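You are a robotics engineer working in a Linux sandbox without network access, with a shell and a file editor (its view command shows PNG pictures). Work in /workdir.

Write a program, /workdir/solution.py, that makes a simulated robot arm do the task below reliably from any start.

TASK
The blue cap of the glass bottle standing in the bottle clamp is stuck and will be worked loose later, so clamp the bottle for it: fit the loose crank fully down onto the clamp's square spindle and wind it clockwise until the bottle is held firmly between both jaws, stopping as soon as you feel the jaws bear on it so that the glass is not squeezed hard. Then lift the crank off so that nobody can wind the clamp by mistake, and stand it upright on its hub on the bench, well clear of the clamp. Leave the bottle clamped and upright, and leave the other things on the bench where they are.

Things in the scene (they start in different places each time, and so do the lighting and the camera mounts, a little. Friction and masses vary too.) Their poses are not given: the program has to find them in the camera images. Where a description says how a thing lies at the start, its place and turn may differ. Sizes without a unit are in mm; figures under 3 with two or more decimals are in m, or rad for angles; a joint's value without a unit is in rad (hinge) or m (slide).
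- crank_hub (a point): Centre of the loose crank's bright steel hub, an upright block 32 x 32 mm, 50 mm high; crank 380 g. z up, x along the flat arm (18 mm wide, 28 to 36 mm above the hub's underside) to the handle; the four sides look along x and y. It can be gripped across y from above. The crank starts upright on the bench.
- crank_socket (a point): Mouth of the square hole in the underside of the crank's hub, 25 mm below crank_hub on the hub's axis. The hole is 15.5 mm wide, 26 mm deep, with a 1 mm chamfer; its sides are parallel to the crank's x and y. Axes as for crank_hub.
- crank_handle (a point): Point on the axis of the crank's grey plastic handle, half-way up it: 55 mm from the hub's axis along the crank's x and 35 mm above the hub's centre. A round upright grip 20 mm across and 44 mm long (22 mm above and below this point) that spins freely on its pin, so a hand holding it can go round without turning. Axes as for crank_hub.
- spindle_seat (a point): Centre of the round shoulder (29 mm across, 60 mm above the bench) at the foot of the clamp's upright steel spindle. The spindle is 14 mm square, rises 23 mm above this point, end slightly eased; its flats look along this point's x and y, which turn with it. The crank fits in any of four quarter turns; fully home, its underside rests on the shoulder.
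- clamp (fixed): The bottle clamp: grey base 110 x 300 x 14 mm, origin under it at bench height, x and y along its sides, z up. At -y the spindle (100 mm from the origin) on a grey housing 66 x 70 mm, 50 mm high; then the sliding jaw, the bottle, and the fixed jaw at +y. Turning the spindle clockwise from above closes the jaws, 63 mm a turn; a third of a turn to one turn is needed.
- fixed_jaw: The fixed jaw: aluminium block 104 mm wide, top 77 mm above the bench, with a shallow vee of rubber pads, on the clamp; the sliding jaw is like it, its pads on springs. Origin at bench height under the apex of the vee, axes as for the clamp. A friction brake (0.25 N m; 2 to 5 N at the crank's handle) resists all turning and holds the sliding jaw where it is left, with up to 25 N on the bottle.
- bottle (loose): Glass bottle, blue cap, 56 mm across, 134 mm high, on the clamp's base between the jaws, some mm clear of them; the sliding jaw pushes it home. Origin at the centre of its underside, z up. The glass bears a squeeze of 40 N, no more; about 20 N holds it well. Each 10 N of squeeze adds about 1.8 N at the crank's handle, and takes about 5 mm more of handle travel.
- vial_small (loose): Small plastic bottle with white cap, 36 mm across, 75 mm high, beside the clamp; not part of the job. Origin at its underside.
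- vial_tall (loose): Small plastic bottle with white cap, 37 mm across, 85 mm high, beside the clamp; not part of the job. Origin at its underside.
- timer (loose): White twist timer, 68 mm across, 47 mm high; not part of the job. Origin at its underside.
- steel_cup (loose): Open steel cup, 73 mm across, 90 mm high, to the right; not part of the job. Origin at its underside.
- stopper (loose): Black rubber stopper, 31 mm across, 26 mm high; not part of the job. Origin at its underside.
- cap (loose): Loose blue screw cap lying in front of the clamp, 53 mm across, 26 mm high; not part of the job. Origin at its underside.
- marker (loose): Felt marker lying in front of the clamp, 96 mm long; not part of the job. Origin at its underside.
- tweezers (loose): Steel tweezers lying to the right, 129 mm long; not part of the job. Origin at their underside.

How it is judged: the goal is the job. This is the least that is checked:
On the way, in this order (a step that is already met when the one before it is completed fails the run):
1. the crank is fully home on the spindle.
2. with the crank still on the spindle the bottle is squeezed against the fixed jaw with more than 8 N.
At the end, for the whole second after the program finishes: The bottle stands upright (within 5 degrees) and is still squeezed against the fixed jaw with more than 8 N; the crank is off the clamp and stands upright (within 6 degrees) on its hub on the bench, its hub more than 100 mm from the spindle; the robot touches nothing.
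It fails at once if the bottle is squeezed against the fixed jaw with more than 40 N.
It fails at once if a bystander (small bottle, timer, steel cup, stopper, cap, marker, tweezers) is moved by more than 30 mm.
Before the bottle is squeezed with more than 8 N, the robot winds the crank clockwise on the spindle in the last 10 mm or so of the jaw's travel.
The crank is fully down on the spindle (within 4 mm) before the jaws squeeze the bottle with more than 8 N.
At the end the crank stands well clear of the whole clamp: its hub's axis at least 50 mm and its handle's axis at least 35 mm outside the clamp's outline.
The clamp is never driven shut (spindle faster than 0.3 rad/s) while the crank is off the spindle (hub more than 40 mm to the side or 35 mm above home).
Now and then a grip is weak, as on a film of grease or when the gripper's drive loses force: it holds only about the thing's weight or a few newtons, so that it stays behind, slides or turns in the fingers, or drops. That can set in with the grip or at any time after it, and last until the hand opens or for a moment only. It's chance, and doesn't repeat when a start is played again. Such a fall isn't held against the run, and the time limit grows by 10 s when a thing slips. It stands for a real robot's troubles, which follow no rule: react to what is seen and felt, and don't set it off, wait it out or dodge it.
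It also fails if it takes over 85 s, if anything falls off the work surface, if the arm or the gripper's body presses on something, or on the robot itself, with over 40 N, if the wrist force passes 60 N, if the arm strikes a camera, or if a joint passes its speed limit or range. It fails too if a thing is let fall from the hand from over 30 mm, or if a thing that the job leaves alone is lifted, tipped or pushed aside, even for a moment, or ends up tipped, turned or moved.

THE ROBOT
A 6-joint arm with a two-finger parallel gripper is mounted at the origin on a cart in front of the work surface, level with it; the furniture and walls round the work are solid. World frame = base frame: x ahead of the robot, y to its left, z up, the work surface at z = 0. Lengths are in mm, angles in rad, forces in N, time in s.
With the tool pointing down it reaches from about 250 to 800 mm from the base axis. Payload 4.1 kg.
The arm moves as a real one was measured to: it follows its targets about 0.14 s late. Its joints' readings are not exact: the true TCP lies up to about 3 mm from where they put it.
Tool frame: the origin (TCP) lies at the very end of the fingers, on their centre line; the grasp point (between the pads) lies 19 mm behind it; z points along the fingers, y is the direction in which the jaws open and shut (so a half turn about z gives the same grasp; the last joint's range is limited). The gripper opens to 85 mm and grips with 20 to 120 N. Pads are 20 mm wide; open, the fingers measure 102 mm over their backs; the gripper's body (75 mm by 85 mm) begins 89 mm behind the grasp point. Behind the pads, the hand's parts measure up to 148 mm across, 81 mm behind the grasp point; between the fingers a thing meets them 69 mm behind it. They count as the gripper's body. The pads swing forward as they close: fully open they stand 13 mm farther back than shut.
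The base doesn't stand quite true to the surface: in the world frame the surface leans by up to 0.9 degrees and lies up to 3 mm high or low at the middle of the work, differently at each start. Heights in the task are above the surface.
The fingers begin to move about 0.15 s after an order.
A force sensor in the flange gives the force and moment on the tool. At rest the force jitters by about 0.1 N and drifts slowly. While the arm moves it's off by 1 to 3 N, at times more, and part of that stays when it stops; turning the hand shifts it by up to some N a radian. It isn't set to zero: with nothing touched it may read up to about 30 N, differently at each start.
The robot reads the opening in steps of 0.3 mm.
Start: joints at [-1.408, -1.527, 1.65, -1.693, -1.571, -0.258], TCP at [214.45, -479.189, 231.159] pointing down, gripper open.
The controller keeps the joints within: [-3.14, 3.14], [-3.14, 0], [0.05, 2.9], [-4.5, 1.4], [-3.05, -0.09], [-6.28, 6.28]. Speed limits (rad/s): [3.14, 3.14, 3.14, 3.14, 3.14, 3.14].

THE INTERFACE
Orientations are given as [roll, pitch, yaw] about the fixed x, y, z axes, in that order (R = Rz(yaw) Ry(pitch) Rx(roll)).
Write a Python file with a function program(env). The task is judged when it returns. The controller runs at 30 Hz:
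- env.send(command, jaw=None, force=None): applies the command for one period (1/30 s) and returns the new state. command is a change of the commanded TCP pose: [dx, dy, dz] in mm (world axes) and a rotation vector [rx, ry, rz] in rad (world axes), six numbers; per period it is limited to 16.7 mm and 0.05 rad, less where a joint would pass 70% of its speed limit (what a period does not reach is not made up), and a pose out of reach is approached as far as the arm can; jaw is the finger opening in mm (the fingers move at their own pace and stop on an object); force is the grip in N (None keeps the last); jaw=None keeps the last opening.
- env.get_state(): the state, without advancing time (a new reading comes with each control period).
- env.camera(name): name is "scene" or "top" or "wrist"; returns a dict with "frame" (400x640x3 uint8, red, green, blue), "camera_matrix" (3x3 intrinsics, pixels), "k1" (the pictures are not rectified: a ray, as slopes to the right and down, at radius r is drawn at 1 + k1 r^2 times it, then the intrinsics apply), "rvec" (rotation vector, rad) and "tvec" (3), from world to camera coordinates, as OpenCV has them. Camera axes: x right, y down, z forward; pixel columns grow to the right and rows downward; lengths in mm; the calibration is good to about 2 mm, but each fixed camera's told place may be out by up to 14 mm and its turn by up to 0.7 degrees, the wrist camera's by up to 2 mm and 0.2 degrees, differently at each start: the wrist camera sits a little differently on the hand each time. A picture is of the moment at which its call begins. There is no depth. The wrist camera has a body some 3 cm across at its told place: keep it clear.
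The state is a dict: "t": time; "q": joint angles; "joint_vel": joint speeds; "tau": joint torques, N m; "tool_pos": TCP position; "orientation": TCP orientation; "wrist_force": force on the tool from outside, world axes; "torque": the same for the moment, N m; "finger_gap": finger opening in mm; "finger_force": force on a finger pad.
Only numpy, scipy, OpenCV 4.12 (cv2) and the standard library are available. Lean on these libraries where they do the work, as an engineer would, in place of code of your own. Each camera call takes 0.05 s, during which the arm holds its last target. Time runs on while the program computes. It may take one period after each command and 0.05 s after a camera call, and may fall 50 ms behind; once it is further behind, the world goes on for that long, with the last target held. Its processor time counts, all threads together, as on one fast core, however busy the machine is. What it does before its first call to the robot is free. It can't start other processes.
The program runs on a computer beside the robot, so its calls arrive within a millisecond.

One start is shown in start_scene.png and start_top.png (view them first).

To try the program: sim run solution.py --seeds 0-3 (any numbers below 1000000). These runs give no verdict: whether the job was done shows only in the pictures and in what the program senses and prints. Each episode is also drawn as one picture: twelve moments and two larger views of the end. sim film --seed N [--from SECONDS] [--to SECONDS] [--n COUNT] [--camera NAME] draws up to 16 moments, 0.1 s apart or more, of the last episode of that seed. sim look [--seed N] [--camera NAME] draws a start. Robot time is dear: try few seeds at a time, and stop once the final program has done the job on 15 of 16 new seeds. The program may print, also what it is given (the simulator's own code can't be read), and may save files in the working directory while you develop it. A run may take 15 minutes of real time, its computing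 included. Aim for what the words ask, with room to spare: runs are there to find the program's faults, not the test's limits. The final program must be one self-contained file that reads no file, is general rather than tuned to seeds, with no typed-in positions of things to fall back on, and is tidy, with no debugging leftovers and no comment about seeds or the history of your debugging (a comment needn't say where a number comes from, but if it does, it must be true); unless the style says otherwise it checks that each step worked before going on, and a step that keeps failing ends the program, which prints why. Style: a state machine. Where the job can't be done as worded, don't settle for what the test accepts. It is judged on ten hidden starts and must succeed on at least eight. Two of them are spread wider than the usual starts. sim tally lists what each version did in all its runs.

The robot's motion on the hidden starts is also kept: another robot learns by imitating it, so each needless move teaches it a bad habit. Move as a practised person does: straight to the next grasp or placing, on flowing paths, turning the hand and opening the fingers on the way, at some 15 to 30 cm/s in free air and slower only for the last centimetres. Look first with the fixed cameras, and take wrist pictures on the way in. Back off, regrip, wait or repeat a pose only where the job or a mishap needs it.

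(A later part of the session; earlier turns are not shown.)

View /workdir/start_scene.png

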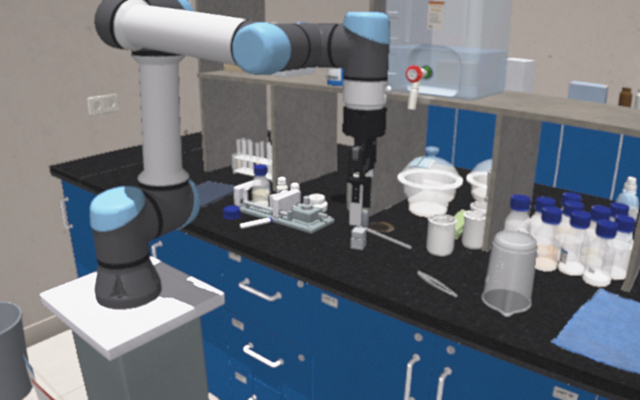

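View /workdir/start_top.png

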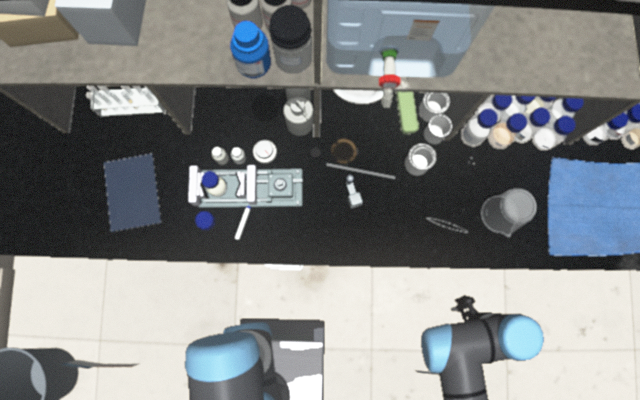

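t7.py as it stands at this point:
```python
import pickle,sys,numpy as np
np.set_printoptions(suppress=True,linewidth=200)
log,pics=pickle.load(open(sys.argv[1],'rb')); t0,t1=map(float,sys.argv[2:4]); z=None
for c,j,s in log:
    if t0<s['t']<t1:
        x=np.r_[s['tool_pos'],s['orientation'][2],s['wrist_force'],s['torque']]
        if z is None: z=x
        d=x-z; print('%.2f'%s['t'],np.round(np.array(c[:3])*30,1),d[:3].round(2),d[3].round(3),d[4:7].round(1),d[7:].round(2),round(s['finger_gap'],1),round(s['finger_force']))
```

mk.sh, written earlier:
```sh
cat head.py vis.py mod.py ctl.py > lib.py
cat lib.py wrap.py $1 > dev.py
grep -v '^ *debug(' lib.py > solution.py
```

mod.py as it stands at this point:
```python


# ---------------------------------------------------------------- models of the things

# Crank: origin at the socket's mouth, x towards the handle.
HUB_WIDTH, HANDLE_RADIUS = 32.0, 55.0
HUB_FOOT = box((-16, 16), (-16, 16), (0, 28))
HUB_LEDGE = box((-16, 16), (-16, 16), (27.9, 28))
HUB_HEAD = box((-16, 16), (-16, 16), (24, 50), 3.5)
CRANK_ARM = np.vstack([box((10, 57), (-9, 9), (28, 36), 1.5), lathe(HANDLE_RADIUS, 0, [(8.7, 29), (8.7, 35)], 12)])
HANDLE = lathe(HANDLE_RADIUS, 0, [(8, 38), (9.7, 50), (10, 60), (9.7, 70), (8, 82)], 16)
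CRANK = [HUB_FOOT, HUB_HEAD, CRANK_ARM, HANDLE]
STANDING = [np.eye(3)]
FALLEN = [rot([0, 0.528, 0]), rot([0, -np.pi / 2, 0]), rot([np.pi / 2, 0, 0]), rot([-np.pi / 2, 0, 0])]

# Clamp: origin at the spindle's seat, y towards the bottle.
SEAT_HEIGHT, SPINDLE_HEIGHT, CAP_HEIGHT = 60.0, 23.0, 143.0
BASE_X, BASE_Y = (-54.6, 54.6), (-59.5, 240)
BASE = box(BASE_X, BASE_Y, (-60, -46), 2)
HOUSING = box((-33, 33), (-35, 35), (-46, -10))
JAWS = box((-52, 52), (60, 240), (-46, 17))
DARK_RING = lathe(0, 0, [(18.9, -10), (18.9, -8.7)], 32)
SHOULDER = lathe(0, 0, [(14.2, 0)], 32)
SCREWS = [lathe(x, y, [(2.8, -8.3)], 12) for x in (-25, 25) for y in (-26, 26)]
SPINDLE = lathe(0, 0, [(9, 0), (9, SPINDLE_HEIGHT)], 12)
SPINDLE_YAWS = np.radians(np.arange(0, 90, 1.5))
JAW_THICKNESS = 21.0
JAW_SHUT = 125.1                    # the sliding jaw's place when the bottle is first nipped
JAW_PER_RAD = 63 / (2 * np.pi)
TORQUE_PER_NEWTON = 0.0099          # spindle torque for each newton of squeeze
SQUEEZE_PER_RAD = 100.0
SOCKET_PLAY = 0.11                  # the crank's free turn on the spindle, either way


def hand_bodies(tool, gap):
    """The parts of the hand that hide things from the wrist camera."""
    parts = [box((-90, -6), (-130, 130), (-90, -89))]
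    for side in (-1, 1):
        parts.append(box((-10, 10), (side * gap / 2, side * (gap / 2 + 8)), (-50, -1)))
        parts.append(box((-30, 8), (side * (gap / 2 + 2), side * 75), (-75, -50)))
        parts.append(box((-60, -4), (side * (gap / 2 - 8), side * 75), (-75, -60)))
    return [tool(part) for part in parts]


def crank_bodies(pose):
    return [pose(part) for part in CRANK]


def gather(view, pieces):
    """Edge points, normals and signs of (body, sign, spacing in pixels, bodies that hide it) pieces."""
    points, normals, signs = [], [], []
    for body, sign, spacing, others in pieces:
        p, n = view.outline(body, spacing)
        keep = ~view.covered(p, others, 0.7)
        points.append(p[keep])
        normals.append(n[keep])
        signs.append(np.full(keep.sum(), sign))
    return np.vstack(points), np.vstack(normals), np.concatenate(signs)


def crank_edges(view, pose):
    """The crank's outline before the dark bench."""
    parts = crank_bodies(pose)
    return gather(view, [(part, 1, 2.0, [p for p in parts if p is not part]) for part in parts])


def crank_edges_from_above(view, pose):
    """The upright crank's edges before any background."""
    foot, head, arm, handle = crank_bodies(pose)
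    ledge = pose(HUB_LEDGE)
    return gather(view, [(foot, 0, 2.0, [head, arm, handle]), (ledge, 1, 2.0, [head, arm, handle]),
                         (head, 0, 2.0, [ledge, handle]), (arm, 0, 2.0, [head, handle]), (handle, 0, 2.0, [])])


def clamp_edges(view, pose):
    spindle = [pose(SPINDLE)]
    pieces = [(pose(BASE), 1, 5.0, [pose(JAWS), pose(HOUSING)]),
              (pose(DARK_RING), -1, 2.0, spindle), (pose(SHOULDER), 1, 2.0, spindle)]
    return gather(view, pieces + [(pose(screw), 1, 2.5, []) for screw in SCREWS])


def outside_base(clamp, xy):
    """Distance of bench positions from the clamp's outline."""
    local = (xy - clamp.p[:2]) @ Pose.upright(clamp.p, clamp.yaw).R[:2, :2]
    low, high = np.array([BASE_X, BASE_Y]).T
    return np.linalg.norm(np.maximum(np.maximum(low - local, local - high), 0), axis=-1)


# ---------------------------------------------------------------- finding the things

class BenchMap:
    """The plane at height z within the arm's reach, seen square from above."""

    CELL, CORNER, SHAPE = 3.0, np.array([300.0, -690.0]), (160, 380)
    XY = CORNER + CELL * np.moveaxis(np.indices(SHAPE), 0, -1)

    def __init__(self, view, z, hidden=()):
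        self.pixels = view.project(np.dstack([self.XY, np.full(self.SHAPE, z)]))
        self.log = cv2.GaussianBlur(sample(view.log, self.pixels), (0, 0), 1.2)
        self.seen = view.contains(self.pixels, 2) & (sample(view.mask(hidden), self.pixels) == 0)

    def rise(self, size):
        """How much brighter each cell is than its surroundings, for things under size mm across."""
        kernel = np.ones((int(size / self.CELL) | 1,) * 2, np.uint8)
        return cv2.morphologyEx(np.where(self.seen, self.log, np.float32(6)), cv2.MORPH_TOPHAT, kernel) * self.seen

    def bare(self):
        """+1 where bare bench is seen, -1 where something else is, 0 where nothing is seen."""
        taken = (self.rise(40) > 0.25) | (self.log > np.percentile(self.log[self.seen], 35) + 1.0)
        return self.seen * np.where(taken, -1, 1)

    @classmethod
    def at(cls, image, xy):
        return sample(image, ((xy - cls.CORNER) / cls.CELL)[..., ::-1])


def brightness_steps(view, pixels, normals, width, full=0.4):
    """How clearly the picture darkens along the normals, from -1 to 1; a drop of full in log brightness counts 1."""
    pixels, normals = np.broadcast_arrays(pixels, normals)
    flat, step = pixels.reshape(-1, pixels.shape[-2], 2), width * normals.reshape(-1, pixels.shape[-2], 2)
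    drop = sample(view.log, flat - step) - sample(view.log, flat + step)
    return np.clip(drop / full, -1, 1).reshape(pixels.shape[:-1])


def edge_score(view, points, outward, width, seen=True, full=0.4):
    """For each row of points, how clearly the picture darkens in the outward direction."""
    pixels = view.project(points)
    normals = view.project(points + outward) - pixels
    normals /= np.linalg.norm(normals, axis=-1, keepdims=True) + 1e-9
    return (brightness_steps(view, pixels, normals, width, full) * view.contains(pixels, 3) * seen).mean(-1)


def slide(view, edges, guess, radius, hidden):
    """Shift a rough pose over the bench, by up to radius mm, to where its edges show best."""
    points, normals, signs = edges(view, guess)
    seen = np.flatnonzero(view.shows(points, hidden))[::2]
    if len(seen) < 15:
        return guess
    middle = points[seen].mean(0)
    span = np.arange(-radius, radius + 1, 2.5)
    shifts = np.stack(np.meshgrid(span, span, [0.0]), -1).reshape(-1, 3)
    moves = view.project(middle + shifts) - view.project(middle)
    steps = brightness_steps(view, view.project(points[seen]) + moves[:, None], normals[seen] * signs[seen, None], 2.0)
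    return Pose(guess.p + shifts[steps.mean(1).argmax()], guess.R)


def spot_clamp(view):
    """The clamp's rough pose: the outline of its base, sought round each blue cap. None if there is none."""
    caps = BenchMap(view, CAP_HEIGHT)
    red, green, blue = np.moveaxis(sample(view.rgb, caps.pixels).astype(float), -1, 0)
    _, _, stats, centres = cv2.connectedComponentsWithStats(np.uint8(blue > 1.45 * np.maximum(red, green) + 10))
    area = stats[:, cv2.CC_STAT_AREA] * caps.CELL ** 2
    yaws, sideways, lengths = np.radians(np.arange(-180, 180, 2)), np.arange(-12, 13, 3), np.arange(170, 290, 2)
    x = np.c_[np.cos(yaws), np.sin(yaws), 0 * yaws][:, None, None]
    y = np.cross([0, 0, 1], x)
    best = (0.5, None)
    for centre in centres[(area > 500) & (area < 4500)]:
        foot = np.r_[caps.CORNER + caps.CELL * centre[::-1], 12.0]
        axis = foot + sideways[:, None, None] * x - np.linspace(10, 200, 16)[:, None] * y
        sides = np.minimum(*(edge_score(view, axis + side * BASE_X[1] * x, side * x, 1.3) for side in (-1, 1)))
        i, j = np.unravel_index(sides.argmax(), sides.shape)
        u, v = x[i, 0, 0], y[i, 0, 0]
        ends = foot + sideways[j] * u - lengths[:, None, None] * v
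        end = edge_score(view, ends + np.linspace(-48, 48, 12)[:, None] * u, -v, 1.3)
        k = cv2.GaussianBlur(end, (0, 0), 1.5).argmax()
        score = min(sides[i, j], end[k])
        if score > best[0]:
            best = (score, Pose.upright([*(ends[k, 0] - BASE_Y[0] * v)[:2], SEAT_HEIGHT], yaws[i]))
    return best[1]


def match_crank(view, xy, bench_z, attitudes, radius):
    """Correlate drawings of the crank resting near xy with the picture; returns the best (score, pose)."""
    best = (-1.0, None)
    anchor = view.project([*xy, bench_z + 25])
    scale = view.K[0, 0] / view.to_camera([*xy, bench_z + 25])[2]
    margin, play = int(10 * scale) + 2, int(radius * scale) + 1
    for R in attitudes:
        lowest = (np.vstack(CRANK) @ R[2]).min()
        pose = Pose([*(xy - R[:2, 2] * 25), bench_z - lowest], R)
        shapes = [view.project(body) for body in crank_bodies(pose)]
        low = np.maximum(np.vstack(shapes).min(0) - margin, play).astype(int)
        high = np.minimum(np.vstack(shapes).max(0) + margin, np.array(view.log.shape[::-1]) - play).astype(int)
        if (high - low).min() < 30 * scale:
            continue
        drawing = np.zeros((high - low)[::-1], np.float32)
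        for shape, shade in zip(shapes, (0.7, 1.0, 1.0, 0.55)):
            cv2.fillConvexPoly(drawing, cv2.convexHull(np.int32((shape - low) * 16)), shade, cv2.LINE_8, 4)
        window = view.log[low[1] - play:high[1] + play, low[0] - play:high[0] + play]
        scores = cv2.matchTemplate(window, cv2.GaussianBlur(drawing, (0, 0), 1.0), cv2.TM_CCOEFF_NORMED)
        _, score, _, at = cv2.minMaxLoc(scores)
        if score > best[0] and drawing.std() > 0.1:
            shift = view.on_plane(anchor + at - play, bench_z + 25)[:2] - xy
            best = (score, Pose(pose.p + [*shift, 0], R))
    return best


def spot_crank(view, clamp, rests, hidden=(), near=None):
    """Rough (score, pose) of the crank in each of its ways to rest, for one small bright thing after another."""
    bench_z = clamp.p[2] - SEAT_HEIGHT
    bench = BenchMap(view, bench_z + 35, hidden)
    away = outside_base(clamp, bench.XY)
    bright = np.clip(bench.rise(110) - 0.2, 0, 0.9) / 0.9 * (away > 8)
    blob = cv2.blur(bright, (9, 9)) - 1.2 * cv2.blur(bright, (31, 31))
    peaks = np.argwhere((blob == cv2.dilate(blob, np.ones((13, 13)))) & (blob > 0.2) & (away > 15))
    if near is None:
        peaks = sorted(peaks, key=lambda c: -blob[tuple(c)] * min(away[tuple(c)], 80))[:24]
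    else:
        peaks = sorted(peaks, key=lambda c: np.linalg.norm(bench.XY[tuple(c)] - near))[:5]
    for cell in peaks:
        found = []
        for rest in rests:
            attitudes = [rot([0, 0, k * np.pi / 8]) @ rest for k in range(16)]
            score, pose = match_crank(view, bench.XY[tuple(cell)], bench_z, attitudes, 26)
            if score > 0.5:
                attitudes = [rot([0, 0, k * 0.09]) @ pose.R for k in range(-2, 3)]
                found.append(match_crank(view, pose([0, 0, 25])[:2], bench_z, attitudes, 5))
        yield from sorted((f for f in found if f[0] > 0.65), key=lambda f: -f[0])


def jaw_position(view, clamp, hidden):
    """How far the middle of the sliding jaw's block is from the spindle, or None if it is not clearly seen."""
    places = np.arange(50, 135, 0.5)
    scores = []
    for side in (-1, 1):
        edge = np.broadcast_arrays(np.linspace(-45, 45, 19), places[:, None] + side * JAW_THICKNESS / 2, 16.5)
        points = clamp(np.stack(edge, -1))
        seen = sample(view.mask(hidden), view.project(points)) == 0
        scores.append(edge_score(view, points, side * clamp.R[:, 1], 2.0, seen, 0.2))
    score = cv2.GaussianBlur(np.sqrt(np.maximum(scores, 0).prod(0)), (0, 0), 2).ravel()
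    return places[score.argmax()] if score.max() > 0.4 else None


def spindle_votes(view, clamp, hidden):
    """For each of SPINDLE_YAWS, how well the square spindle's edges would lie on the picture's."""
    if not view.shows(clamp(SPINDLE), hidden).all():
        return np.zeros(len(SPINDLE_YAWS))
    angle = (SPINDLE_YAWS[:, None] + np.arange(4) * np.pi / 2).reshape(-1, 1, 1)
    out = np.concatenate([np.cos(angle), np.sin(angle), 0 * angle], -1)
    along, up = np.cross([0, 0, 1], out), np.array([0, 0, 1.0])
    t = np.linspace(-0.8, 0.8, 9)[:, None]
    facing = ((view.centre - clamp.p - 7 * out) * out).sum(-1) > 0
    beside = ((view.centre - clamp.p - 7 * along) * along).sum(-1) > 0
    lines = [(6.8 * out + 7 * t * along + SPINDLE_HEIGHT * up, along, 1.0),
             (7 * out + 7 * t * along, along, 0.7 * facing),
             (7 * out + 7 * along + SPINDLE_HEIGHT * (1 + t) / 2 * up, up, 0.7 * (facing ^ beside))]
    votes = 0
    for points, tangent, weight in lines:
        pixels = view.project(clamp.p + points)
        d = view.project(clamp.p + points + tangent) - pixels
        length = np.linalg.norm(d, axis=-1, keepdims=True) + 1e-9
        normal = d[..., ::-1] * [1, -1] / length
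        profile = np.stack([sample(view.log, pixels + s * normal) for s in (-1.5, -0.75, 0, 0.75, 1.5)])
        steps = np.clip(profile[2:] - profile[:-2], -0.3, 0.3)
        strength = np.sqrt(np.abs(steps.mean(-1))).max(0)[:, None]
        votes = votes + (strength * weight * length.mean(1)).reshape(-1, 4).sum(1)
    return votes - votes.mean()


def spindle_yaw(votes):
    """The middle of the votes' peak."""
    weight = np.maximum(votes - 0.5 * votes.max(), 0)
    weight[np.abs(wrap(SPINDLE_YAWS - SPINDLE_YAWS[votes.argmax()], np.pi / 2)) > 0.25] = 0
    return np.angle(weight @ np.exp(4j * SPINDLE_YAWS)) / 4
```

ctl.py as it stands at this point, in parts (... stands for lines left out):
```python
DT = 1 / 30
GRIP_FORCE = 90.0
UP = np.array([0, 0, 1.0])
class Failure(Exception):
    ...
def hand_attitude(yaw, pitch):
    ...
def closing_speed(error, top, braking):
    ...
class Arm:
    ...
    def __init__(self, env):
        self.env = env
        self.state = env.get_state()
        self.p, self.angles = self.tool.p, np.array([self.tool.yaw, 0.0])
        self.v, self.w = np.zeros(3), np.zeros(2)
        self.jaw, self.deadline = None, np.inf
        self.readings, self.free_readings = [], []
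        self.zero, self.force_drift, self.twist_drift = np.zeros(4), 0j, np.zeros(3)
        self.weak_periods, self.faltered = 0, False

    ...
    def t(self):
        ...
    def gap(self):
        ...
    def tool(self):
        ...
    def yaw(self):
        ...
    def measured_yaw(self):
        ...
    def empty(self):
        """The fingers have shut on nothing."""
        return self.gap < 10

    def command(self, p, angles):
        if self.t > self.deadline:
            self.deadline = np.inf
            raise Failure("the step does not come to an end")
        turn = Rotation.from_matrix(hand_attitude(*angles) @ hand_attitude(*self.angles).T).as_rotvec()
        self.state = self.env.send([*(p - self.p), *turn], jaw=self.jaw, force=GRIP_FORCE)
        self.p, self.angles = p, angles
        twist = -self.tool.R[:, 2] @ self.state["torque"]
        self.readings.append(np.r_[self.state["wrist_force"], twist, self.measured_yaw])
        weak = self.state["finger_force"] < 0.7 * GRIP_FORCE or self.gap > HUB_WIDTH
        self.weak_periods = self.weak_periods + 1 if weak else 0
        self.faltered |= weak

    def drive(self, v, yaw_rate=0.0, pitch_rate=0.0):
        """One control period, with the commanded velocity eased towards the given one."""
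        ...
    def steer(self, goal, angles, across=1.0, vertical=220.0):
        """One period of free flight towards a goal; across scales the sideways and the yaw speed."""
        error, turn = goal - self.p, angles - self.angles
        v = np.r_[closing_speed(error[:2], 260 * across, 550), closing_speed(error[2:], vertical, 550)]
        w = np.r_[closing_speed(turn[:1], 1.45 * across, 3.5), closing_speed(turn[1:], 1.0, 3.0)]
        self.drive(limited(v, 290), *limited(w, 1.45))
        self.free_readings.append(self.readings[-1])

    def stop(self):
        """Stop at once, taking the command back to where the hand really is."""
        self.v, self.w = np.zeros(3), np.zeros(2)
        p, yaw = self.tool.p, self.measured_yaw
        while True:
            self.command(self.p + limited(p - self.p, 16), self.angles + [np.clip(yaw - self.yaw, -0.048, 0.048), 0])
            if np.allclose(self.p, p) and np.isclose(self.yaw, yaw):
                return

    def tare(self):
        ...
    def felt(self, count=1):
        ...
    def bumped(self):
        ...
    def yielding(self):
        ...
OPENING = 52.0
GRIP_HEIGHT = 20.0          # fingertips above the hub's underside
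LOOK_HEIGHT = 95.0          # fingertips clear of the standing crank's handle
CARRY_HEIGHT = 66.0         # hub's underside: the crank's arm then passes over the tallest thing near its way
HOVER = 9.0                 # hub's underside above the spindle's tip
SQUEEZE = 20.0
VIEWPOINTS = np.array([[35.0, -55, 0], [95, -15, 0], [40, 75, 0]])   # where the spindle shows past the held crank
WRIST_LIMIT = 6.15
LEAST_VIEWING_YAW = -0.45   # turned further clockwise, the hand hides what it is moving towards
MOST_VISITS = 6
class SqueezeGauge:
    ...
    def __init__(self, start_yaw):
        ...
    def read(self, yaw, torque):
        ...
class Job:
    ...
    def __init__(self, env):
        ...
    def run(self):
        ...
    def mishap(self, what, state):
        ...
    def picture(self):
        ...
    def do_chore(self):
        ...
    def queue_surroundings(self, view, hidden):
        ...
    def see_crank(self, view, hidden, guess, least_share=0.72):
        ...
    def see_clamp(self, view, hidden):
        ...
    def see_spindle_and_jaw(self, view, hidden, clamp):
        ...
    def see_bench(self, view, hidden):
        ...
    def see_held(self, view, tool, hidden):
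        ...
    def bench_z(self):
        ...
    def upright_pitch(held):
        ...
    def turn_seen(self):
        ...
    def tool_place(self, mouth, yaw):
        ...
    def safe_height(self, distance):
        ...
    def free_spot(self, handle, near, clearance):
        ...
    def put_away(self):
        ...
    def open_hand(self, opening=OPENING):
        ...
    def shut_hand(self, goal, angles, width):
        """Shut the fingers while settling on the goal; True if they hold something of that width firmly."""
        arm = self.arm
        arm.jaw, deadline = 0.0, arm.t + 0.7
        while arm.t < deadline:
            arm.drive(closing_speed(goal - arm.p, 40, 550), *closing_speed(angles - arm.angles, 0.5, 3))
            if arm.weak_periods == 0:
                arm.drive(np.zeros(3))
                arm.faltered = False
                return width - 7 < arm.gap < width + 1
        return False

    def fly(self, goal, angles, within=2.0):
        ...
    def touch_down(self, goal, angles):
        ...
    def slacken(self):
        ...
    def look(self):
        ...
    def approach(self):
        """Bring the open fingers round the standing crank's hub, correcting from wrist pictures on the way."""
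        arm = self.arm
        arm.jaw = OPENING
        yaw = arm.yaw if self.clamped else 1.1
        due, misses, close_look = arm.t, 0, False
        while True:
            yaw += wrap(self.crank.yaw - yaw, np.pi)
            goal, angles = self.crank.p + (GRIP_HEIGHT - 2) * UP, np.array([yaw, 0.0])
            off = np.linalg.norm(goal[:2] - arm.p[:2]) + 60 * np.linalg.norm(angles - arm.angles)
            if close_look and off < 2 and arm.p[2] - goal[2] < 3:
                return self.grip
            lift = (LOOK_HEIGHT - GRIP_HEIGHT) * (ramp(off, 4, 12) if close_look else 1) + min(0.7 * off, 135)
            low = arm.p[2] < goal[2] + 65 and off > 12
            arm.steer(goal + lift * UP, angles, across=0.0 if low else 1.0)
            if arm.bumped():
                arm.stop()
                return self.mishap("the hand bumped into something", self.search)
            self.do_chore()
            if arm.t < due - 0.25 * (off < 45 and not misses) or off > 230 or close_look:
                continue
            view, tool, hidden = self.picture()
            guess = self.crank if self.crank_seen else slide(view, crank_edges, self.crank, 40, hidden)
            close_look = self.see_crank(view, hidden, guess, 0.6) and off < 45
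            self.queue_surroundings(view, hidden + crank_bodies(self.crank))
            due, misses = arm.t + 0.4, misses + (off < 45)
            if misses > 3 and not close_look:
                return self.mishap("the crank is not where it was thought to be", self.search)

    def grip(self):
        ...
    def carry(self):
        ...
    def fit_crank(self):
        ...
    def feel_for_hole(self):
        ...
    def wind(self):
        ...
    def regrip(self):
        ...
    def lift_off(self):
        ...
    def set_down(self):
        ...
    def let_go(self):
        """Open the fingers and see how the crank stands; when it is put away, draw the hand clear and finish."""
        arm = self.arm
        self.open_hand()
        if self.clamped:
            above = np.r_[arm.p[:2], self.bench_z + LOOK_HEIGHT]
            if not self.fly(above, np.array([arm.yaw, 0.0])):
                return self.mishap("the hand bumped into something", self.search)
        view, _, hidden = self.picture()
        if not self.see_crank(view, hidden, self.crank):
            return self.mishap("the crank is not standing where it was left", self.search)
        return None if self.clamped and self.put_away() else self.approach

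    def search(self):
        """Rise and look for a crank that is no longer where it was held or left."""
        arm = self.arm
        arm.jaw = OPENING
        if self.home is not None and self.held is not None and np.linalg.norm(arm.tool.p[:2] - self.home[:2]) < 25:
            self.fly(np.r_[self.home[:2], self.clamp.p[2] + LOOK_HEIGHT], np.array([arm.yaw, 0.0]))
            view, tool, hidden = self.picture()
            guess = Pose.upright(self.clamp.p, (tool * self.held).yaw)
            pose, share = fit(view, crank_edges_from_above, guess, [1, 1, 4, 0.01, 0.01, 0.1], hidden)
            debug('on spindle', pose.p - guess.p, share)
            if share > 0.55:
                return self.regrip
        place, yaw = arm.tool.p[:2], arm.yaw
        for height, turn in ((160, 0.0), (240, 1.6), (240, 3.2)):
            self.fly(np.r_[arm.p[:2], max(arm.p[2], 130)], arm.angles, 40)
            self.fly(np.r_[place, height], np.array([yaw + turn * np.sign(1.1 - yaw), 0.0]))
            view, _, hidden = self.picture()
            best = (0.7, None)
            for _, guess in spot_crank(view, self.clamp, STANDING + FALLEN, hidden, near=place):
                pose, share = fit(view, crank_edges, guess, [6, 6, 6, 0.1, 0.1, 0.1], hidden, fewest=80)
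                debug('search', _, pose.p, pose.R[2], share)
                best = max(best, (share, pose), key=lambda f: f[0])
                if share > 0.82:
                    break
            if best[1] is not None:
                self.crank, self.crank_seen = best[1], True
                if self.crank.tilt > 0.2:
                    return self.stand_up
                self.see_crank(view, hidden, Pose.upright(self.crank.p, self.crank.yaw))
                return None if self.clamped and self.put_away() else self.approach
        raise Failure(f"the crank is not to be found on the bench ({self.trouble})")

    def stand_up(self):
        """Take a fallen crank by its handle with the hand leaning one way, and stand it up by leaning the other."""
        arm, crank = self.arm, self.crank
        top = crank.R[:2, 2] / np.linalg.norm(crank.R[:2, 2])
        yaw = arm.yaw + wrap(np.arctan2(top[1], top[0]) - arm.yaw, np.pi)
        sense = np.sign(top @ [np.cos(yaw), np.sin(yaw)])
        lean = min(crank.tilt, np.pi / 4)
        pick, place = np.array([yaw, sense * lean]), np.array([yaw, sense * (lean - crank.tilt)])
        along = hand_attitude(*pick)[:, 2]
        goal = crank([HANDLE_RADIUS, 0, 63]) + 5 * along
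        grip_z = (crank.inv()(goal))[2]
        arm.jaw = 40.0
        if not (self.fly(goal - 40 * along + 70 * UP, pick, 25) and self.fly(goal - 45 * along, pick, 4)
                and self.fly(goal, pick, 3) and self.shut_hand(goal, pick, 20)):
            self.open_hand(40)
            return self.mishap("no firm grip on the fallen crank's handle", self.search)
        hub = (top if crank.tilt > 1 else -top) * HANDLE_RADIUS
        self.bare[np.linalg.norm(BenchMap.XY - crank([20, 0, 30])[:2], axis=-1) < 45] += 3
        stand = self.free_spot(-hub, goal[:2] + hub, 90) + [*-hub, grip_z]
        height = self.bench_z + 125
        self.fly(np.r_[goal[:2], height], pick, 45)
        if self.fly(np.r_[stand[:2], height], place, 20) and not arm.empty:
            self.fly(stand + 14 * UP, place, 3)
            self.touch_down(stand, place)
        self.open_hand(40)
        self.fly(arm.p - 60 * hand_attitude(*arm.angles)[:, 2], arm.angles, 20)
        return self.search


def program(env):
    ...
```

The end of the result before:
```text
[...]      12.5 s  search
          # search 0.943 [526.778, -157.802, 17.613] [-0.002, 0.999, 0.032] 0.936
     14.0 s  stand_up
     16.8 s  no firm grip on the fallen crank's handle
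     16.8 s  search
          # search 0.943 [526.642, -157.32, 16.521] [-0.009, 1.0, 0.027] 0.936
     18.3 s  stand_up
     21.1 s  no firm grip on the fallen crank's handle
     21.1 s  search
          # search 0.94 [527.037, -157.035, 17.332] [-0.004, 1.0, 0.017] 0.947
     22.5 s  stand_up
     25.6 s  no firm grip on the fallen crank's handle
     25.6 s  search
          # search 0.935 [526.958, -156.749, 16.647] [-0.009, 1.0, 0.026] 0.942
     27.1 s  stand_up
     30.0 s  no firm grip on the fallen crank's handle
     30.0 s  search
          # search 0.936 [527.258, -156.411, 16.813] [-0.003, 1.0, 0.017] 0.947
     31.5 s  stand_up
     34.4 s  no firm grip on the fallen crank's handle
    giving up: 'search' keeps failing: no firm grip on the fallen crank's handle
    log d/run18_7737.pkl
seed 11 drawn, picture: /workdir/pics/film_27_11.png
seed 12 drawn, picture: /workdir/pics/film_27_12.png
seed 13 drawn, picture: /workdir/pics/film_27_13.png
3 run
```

```bash
cd /workdir; python3 pl.py d/run19_3973.pkl a.png 3 20; sim film --seed 12 --from 11.6 --to 15.5 --n 12 --camera wrist; python3 - <<'E'
import pickle,numpy as np
log,pics=pickle.load(open('d/run19_3973.pkl','rb'))
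print([round(p[1]['t'],2) for p in pics])
v=np.array([abs(l[2]['joint_vel']) for l in log]); i=v.max(1).argmax(); print(log[i][2]['t'],v[i])
E
python3 t7.py d/run19_3973.pkl 13.4 14.5;python3 t7.py d/run19_3973.pkl 3.7 4.6
```

View /workdir/a.png

```text
picture: /workdir/pics/part_0_12.png
[0.0, 0.1, 1.22, 1.63, 1.88, 3.4, 5.02, 5.87, 8.68, 11.55, 15.85, 20.46, 24.89, 29.22, 33.41]
12.7833 [0.02324467 1.31650218 1.90224045 1.65622719 0.24350476 1.05615766]
13.42 [ -50.8   87.7 -117.9] [0. 0. 0.] 0.0 [0. 0. 0.] [0. 0. 0.] 40.0 0
13.45 [ -64.2  110.8 -137.8] [-0.63  1.08 -2.45] 0.0 [-0.2 -0.2  0.2] [-0.    0.    0.01] 40.0 0
13.48 [ -67.3  115.9 -134.6] [-1.6   2.78 -5.41] 0.0 [-0.2 -1.   0.3] [-0.01 -0.   -0.01] 40.0 0
13.52 [ -55.5   95.5 -110.9] [-2.93  5.11 -8.88] 0.0 [-0.1 -1.1  0. ] [-0.01 -0.    0.02] 40.0 0
13.55 [-43.7  75.2 -87.3] [ -4.56   7.94 -12.64] 0.0 [-0.4 -0.3  0. ] [-0.01  0.01  0.  ] 40.0 0
13.58 [-31.9  54.9 -63.7] [ -6.31  10.99 -16.41] 0.0 [ 1.   0.3 -0.7] [-0. -0. -0.] 40.0 0
13.62 [-21.   36.2 -42. ] [ -8.01  13.94 -19.89] 0.0 [ 0.1  0.7 -0.5] [-0. -0.  0.] 40.0 0
13.65 [-16.1  27.8 -32.2] [ -9.53  16.56 -22.91] 0.0 [-1.5  0.6 -1.2] [0.01 0.01 0.  ] 40.0 0
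13.68 [-12.4  21.3 -24.7] [-10.8   18.75 -25.39] 0.0 [-1.3  0.7 -1. ] [0.03 0.02 0.01] 40.0 0
13.72 [ -9.5  16.3 -18.9] [-11.81  20.51 -27.39] 0.0 [-1.4 -0.  -0.4] [ 0.02  0.02 -0.02] 40.0 0
13.75 [ -7.3  12.5 -14.5] [-12.61  21.87 -28.95] 0.0 [ 0.2  0.6 -0.3] [0.01 0.04 0.02] 40.0 0
13.78 [ -5.6   9.6 -11.1] [-13.25  22.93 -30.2 ] 0.0 [-0.5  0.5 -0.5] [0.01 0.02 0.03] 40.0 0
13.82 [-4.3  7.4 -8.5] [-13.72  23.76 -31.16] 0.0 [-0.4  0.7  0.3] [-0.01  0.    0.02] 40.0 0
13.85 [-3.3  5.6 -6.5] [-14.1   24.4  -31.91] 0.0 [-0.4  0.2  0.1] [ 0.02  0.02 -0.  ] 40.0 0
13.88 [-2.5  4.3 -5. ] [-14.4   24.89 -32.5 ] 0.0 [-0.2  0.2  0.6] [0.01 0.   0.  ] 38.7 0
13.92 [-1.9  3.3 -3.8] [-14.62  25.27 -32.96] 0.0 [-0.3  0.4  0.6] [-0.01 -0.01 -0.  ] 34.1 0
13.95 [-1.5  2.5 -2.9] [-14.79  25.57 -33.31] 0.0 [-0.3  0.2  0.4] [ 0.01  0.   -0.  ] 29.2 0
13.98 [-1.1  1.9 -2.3] [-14.9   25.76 -33.55] 0.0 [-0.2  0.3  0.2] [0.01 0.01 0.  ] 24.0 0
14.02 [-0.9  1.5 -1.7] [-15.07  25.89 -33.79] 0.0 [-1.  -1.2  0. ] [0.12 0.05 0.02] 19.1 6
14.05 [-0.7  1.1 -1.3] [-15.12  26.07 -33.94] 0.0 [-0.3  0.1  1.1] [ 0.07  0.05 -0.01] 15.0 55
14.08 [-0.5  0.9 -1. ] [-15.17  26.13 -34.05] 0.0 [ 0.3 -0.3  0.7] [0.01 0.05 0.03] 11.9 92
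14.12 [0. 0. 0.] [-15.21  26.2  -34.14] 0.0 [-0.  -0.6  1. ] [-0.03  0.06  0.06] 11.9 91
14.15 [0. 0. 0.] [-15.24  26.24 -34.2 ] 0.0 [-0.  -0.5  0.8] [-0.04  0.05  0.06] 11.9 91
14.18 [0. 0. 0.] [-15.27  26.27 -34.25] 0.0 [-0.2 -0.5  0.8] [-0.04  0.05  0.04] 11.9 91
14.22 [0. 0. 0.] [-15.28  26.3  -34.28] 0.0 [-0.  -0.5  0.9] [-0.02  0.06  0.04] 11.9 91
14.25 [0. 0. 0.] [-15.29  26.32 -34.3 ] 0.0 [-0.2 -0.6  0.6] [-0.03  0.06  0.07] 11.9 91
14.28 [0. 0. 0.] [-15.3   26.34 -34.31] 0.0 [-0.   0.3  0.8] [ 0.18  0.01 -0.1 ] 13.4 74
14.32 [0. 0. 0.] [-15.29  26.44 -34.32] 0.0 [-0.7  1.3  0.7] [ 0.25  0.02 -0.11] 17.8 21
14.35 [0. 0. 0.] [-15.3   26.47 -34.34] 0.0 [-0.5  0.3  0.1] [0.01 0.01 0.02] 22.7 0
14.38 [0. 0. 0.] [-15.3   26.45 -34.37] 0.0 [-0.3  0.7  0.3] [ 0.   -0.01  0.01] 27.9 0
14.42 [0. 0. 0.] [-15.31  26.44 -34.38] 0.0 [-0.6  0.4  0.2] [0.02 0.   0.01] 32.8 0
14.45 [ 0.   0.  33.3] [-15.31  26.44 -34.38] 0.0 [-0.4  0.5  0.1] [ 0.01 -0.01  0.01] 37.7 0
14.48 [ 0.   0.  66.7] [-15.35  26.48 -34.27] 0.0 [-0.3  0.1 -0.2] [-0.01 -0.02 -0.  ] 39.7 0
3.72 [-81.5 187.  108.4] [0. 0. 0.] 0.0 [0. 0. 0.] [0. 0. 0.] 27.9 90
3.75 [-87.8 201.5  79.1] [-1.46  3.17  2.95] -0.0 [-0.4  0.1  1.1] [ 0.01 -0.02  0.01] 27.9 90
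3.78 [-93.1 213.6  48.5] [-3.24  7.37  6.26] -0.0 [-1.4 -1.   2.3] [ 0.08 -0.03  0.05] 27.9 90
3.82 [-97.6 224.1  17.2] [-5.37 12.45  9.47] -0.0 [-1.1  0.3  2.1] [ 0.1  -0.03  0.03] 27.9 90
3.85 [-101.9  233.8  -14.5] [-7.8  18.28 12.22] -0.0 [-0.   1.8  2.1] [ 0.14  0.03 -0.  ] 27.9 90
3.88 [-103.8  238.4  -26. ] [-10.47  24.69  14.28] -0.0 [-1.   0.9  2.3] [ 0.17 -0.    0.03] 27.9 90
3.92 [-103.8  238.4  -19.9] [-13.43  31.64  15.51] -0.0 [-0.4  2.6  3. ] [0.22 0.06 0.02] 29.4 58
3.95 [-103.8  238.4  -15.3] [-16.56  38.94  16.04] -0.0 [-0.2  2.   6.4] [0.22 0.09 0.02] 33.8 0
3.98 [-103.8  238.4   -7.6] [-19.76  46.46  16.26] -0.0 [0.4 2.7 7.1] [0.23 0.07 0.02] 35.9 0
4.02 [-103.8  238.4    7.6] [-23.08  54.19  16.16] 0.0 [0.2 2.5 6.7] [0.27 0.1  0.03] 35.9 0
4.05 [-91.3 219.  -16.5] [-26.49  62.03  15.96] 0.0 [-1.3  2.8  6.5] [0.3  0.12 0.03] 36.1 0
4.08 [-82.1 202.6 -44. ] [-29.89  69.86  15.78] 0.0 [-1.4  3.8  5.7] [0.3  0.14 0.02] 36.1 0
4.12 [-73.7 185.9 -71.6] [-33.13  77.5   15.49] 0.0 [-0.9  1.9  6.1] [0.34 0.13 0.03] 36.1 0
4.15 [-64.1 164.7 -95.4] [-36.18  84.83  14.85] 0.0 [-1.5  2.4  5.1] [0.34 0.14 0.02] 36.1 0
4.18 [ -53.4  139.3 -114.2] [-39.01  91.75  13.64] 0.0 [-1.6  2.5  6.8] [0.36 0.15 0.01] 36.1 0
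4.22 [ -41.9  111.5 -128.5] [-41.59  98.16  11.76] 0.0 [-1.6  3.1  6.2] [0.37 0.16 0.01] 36.1 0
4.25 [ -30.1   82.  -138.7] [-43.91 103.95   9.2 ] 0.0 [-0.5  3.8  5.9] [0.39 0.15 0.01] 36.1 0
4.28 [ -17.9   51.  -137.5] [-45.92 109.01   6.03] 0.001 [-2.2  3.   6.3] [0.42 0.17 0.02] 36.1 0
4.32 [  -7.2   23.3 -122.3] [-47.6  113.26   2.36] 0.001 [-1.1  3.7  5.2] [0.43 0.16 0.03] 34.6 0
4.35 [  0.4   3.1 -97. ] [-48.96 116.65  -1.65] 0.001 [-1.   3.3  4.7] [0.44 0.16 0.02] 29.9 0
4.38 [  5.3 -10.6 -66.9] [-49.97 119.16  -5.69] 0.001 [-0.5  2.8  5.4] [0.42 0.16 0.01] 25.0 0
4.42 [  7.5 -17.5 -34.4] [-50.69 120.85  -9.51] 0.001 [-1.1  2.5  5.1] [0.41 0.14 0.03] 20.1 0
4.45 [  5.9 -14.  -27.6] [-51.13 121.84 -12.81] 0.001 [-0.6  2.5  5.6] [0.38 0.16 0.02] 15.0 0
4.48 [  4.5 -10.7 -22.3] [-51.34 122.29 -15.46] 0.001 [-0.8  2.1  4.9] [0.31 0.12 0.  ] 10.1 0
4.52 [  3.5  -8.2 -28. ] [-51.39 122.37 -17.5 ] 0.001 [-1.1  1.7  5.6] [0.31 0.09 0.03] 5.2 0
4.55 [-12.2  23.  154.3] [-51.31 122.24 -19.06] 0.0 [-0.8  1.6  5.6] [0.3  0.08 0.02] 0.8 0
4.58 [0. 0. 0.] [-51.35 122.17 -19.92] 0.0 [-0.6  1.3  4. ] [0.26 0.1  0.03] 0.0 0
```

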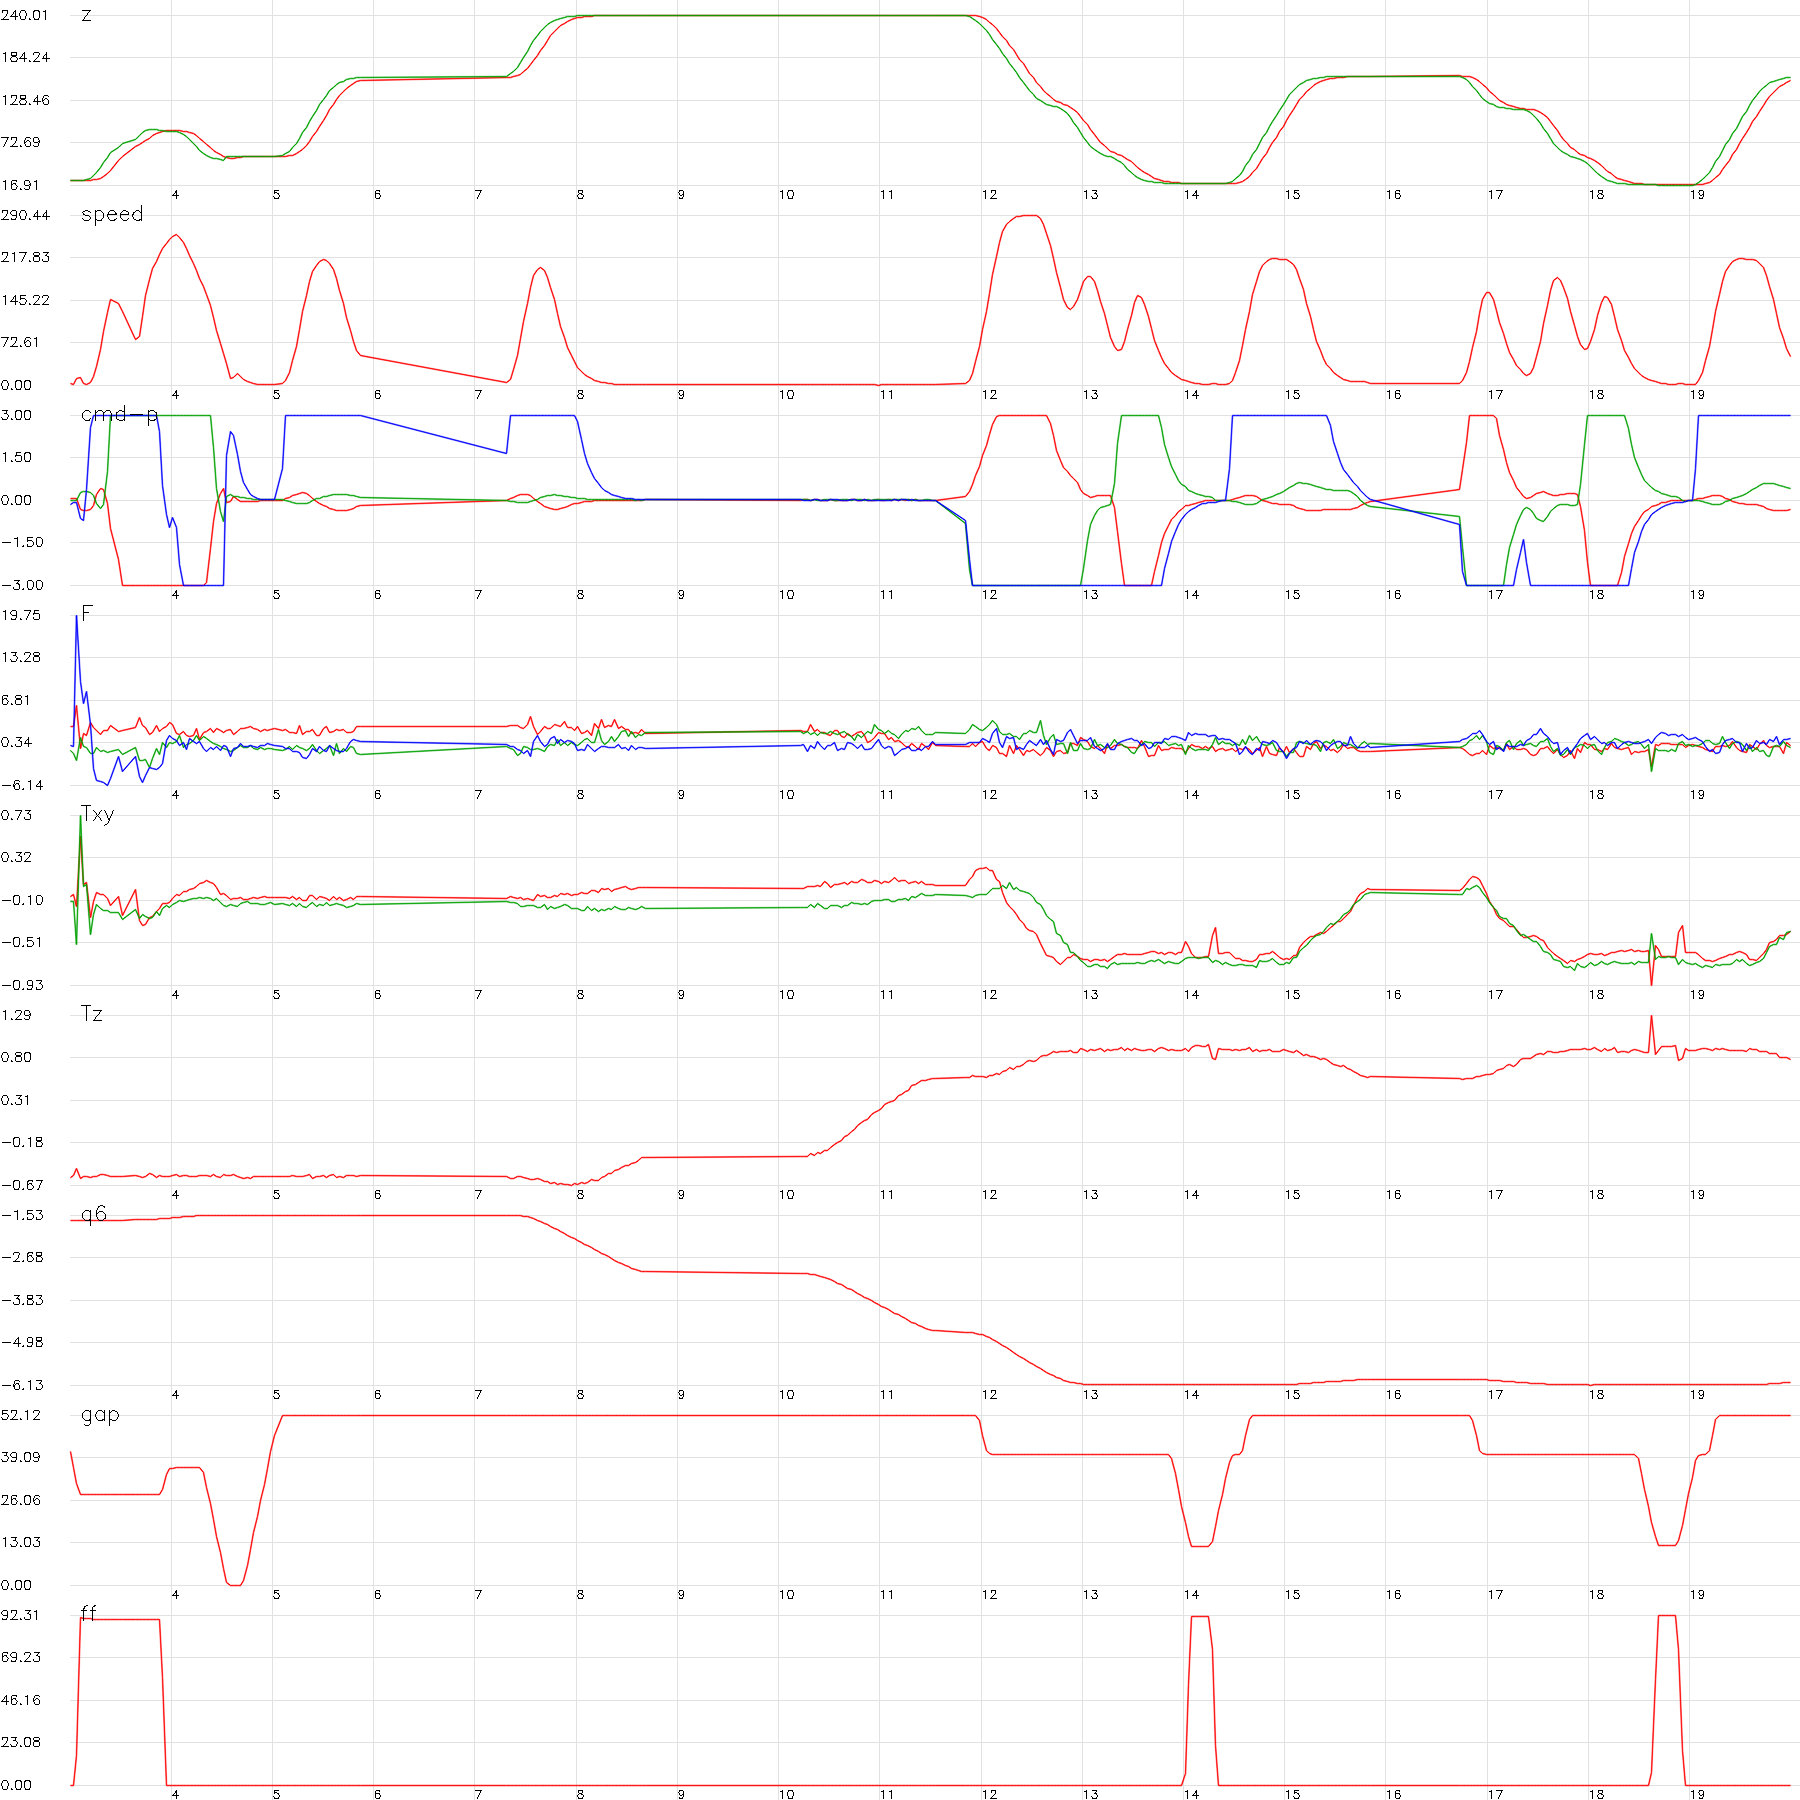

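```bash
cd /workdir; python3 - <<'E'
s=open('mod.py').read()
s=s.replace("peaks = sorted(peaks, key=lambda c: np.linalg.norm(bench.XY[tuple(c)] - near))[:5]","""distance = np.linalg.norm(bench.XY - near, axis=-1)
        peaks = sorted((c for c in peaks if distance[tuple(c)] < 200), key=lambda c: distance[tuple(c)])[:4]""")
open('mod.py','w').write(s)
s=open('ctl.py').read()
s=s.replace('''        """The fingers have shut on nothing."""
        return self.gap < 10''','''        """The fingers have shut further than the thing they were to hold allows."""
        return self.gap < self.width - 12

    def nearest_yaw(self, yaw, around):
        """The yaw, or its half turn, that is nearest to around and keeps the wrist well within its range."""
        around = np.clip(around, self.measured_yaw + self.state["q"][5] - 4, self.measured_yaw + self.state["q"][5] + 4)
        return around + wrap(yaw - around, np.pi)''')
s=s.replace("self.weak_periods, self.faltered = 0, False","self.width, self.weak_periods, self.faltered = HUB_WIDTH, 0, False\n        self.last_held_at = self.p[:2]")
s=s.replace('''        self.faltered |= weak
''','''        self.faltered |= weak
        if not weak:
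            self.last_held_at = self.p[:2]
''')
s=s.replace("arm.jaw, deadline = 0.0, arm.t + 0.7","arm.jaw, arm.width, deadline = 0.0, width, arm.t + 0.7").replace("return width - 7 < arm.gap < width + 1","return not arm.empty and arm.gap < width")
s=s.replace("closing_speed(turn[1:], 1.0, 3.0)","closing_speed(turn[1:], 0.6, 2.0)").replace("limited(p - self.p, 16)","limited(p - self.p, 10)")
s=s.replace('''        yaw = arm.yaw if self.clamped else 1.1
''','''        yaw = arm.nearest_yaw(self.crank.yaw, arm.yaw if self.clamped else 1.0)
''')
s=s.replace("yaw = arm.yaw + wrap(np.arctan2(top[1], top[0]) - arm.yaw, np.pi)","yaw = arm.nearest_yaw(np.arctan2(top[1], top[0]), arm.yaw)")
a=s.index("        place, yaw = arm.tool.p[:2], arm.yaw"); b=s.index("            view, _, hidden = self.picture()\n            best")
s=s[:a]+'''        place = self.crank.p[:2] if self.held is None else arm.last_held_at
        back = arm.yaw + np.pi * np.sign(arm.state["q"][5])
        for height, ahead, yaw in ((170, 60, arm.yaw), (280, 90, arm.yaw), (240, 50, back)):
            self.fly(np.r_[arm.p[:2], max(arm.p[2], 140)], arm.angles, 35)
            self.fly(np.r_[place, height] - hand_attitude(yaw, 0) @ [ahead, 0, 0], np.array([yaw, 0.0]), 1.0)
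'''+s[b:]
s=s.replace("(170, 60, arm.yaw)","(170, 60, arm.yaw)")
open('ctl.py','w').write(s)
E
sh mk.sh fa.py; python3 - <<'E'
import pickle,glob,numpy as np
for f in sorted(glob.glob('d/run1[1-9]_*')+glob.glob('d/run20_*')):
    log,pics=pickle.load(open(f,'rb')); t=np.array([l[2]['t'] for l in log]); d=np.diff(t); pt=np.array([p[1]['t'] for p in pics])
    print(f,round(t[0],2),[(round(a,2),round(b,2)) for a,b in zip(t,d) if b>(.09 if np.any(abs(pt-a)<.01) else .04)])
E
sim run dev.py --seeds 11-13 | tee o.txt | grep -v '# *\(crank\|clamp\|held\|spindle\)'
```

```text
d/run11_1842.pkl 0.23 []
d/run12_2491.pkl 0.13 []
d/run13_12073.pkl 0.13 []
d/run14_4100.pkl 0.19 []
d/run15_7737.pkl 0.19 []
d/run16_3307.pkl 0.19 []
d/run17_7230.pkl 0.21 [(np.float64(4.28), np.float64(4.82))]
d/run18_7737.pkl 0.19 [(np.float64(5.92), np.float64(1.53)), (np.float64(8.82), np.float64(1.18)), (np.float64(14.0), np.float64(0.53)), (np.float64(18.27), np.float64(0.51)), (np.float64(22.54), np.float64(0.77)), (np.float64(27.08), np.float64(0.62)), (np.float64(31.46), np.float64(0.62))]
d/run19_3973.pkl 0.18 [(np.float64(3.52), np.float64(0.13)), (np.float64(5.87), np.float64(1.45)), (np.float64(8.68), np.float64(1.53)), (np.float64(11.55), np.float64(0.3)), (np.float64(15.85), np.float64(0.88)), (np.float64(20.46), np.float64(0.7)), (np.float64(24.89), np.float64(0.59)), (np.float64(29.22), np.float64(0.46)), (np.float64(33.41), np.float64(0.46))]
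d/run20_7475.pkl 0.22 [(np.float64(5.33), np.float64(0.39)), (np.float64(20.14), np.float64(0.41)), (np.float64(24.78), np.float64(0.68)), (np.float64(29.23), np.float64(0.5)), (np.float64(33.5), np.float64(0.67)), (np.float64(37.93), np.float64(0.67))]
seed 11: ran (32.77 s, 1.34 s of it while the program computed)
  peaks (forces smoothed over 0.04 s; joint_speed as a share of its limit): {'wrist_N': 15.67, 'joint_speed': 0.69}
  printed:
      0.0 s  look
      0.0 s  approach
      2.7 s  grip
      3.0 s  carry
       >>> FAULT carry open 3.62 [ 476. -121.  101.]
      3.9 s  the grip is weak
      3.9 s  set_down
          # spot [540.0, -168.0, -1.552]
      4.3 s  the crank slipped out of the fingers
      4.3 s  search
          # search 0.681 [484.165, -98.045, -4.835] [-0.02, -0.004, 1.0] 0.893
      5.6 s  approach
      7.2 s  grip
      7.5 s  carry
      9.3 s  fit_crank
          # contact 10.967 -1.147 [-1.18, 0.733, 10.697, -0.015]
     11.0 s  wind
     17.2 s  squeeze felt: 20 N after 0.81 turns
          # wound 5.099 4.807 4.971 [0.261, -0.005, 0.007] [np.float64(78.0)]
     17.5 s  lift_off
     17.9 s  set_down
          # spot [570.0, -168.0, -2.199]
       >>> FAULT set_down open 18.37 [563. -97. 102.]
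          # down [-0.222, 2.195, 34.282]
     19.1 s  let_go
     20.1 s  the crank is not standing where it was left
     20.1 s  search
          # search 0.943 [538.708, -190.291, 13.028] [-0.003, -1.0, -0.005] 0.994
     21.0 s  stand_up
     29.0 s  search
          # search 0.734 [421.655, -221.064, 9.367] [-0.504, 0.069, 0.861] 0.385
          # search 0.653 [466.982, -205.21, -2.318] [0.034, -0.007, 0.999] 0.315
          # search 0.962 [421.333, -223.738, -5.201] [0.005, 0.001, 1.0] 1.0
    done: the bottle is clamped and the crank stands clear of the clamp
    log d/run21_7306.pkl
seed 12: stopped at 28.07 s: the arm or the gripper's body pressed on something with over 40 N (arm wrist2 on reagent_shelf_c2) (28.07 s, 1.51 s of it while the program computed)
  peaks (forces smoothed over 0.04 s; joint_speed as a share of its limit): {'wrist_N': 12.88, 'joint_speed': 0.37}
  printed:
      0.0 s  look
      0.0 s  approach
      3.2 s  grip
      3.5 s  carry
       >>> FAULT carry open 4.08 [ 557. -232.   90.]
      4.4 s  the grip is weak
      4.4 s  set_down
          # spot [510.0, -126.0, 0.928]
      4.8 s  the crank slipped out of the fingers
      4.8 s  search
          # search 0.943 [523.138, -180.954, 9.503] [-0.514, 0.01, 0.858] 1.0
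      6.1 s  stand_up
     11.5 s  search
          # search 0.684 [475.224, -197.152, 7.731] [-0.509, -0.022, 0.86] 0.248
          # search 0.967 [506.035, -188.428, -0.099] [-0.03, 0.005, 1.0] 0.958
     12.2 s  approach
     14.1 s  grip
     14.4 s  carry
     16.2 s  fit_crank
          # contact 17.8 -0.724 [-1.848, 0.768, 10.423, -0.017]
     17.8 s  wind
     23.0 s  squeeze felt: 19 N after 0.70 turns
          # wound 4.415 4.309 4.251 [0.268, -0.035, -0.05] [np.float64(83.0)]
     23.4 s  lift_off
     23.8 s  set_down
          # spot [498.0, -123.0, 1.437]
       >>> FAULT set_down open 24.27 [505. -63. 112.]
          # down [0.176, 1.484, 32.638]
     25.0 s  let_go
     26.0 s  the crank is not standing where it was left
     26.0 s  search
          # search 0.928 [513.094, -86.081, 7.186] [-0.496, 0.005, 0.868] 1.0
     26.9 s  stand_up
seed 13: ran (42.73 s, 1.24 s of it while the program computed)
  peaks (forces smoothed over 0.04 s; joint_speed as a share of its limit): {'wrist_N': 12.84, 'joint_speed': 0.69}
  printed:
      0.0 s  look
      0.0 s  approach
      3.3 s  grip
      3.6 s  carry
       >>> FAULT carry open 4.2 [ 559. -182.   89.]
      4.5 s  the grip is weak
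      4.5 s  set_down
          # spot [543.0, -108.0, 0.0]
      4.9 s  the crank slipped out of the fingers
      4.9 s  search
          # search 0.897 [526.864, -161.145, 18.087] [0.002, 1.0, -0.006] 0.877
      6.3 s  stand_up
     14.0 s  search
          # search 0.959 [545.91, -268.082, 1.1] [0.002, 0.002, 1.0] 0.95
     15.6 s  approach
     17.5 s  grip
     17.8 s  carry
     20.0 s  fit_crank
          # contact 21.525 -0.315 [-1.858, 0.331, 11.877, 0.025]
     21.5 s  wind
     27.5 s  squeeze felt: 19 N after 0.83 turns
          # wound 5.218 5.107 5.062 [0.275, 0.003, 0.007] [np.float64(75.0), np.float64(75.0)]
     27.8 s  lift_off
     28.2 s  set_down
          # spot [549.0, -135.0, 2.809]
       >>> FAULT set_down open 28.69 [557. -76. 108.]
          # down [0.125, 1.463, 32.468]
     29.4 s  let_go
     30.4 s  the crank is not standing where it was left
     30.4 s  search
          # search 0.931 [516.127, -148.051, 18.625] [0.014, -1.0, 0.002] 0.977
     31.3 s  stand_up
     39.3 s  search
          # search 0.956 [417.034, -231.027, -0.63] [0.004, 0.018, 1.0] 0.975
    done: the bottle is clamped and the crank stands clear of the clamp
    log d/run22_7922.pkl
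seed 11 drawn, picture: /workdir/pics/film_30_11.png
seed 12 drawn, picture: /workdir/pics/film_30_12.png
seed 13 drawn, picture: /workdir/pics/film_30_13.png
3 run
```

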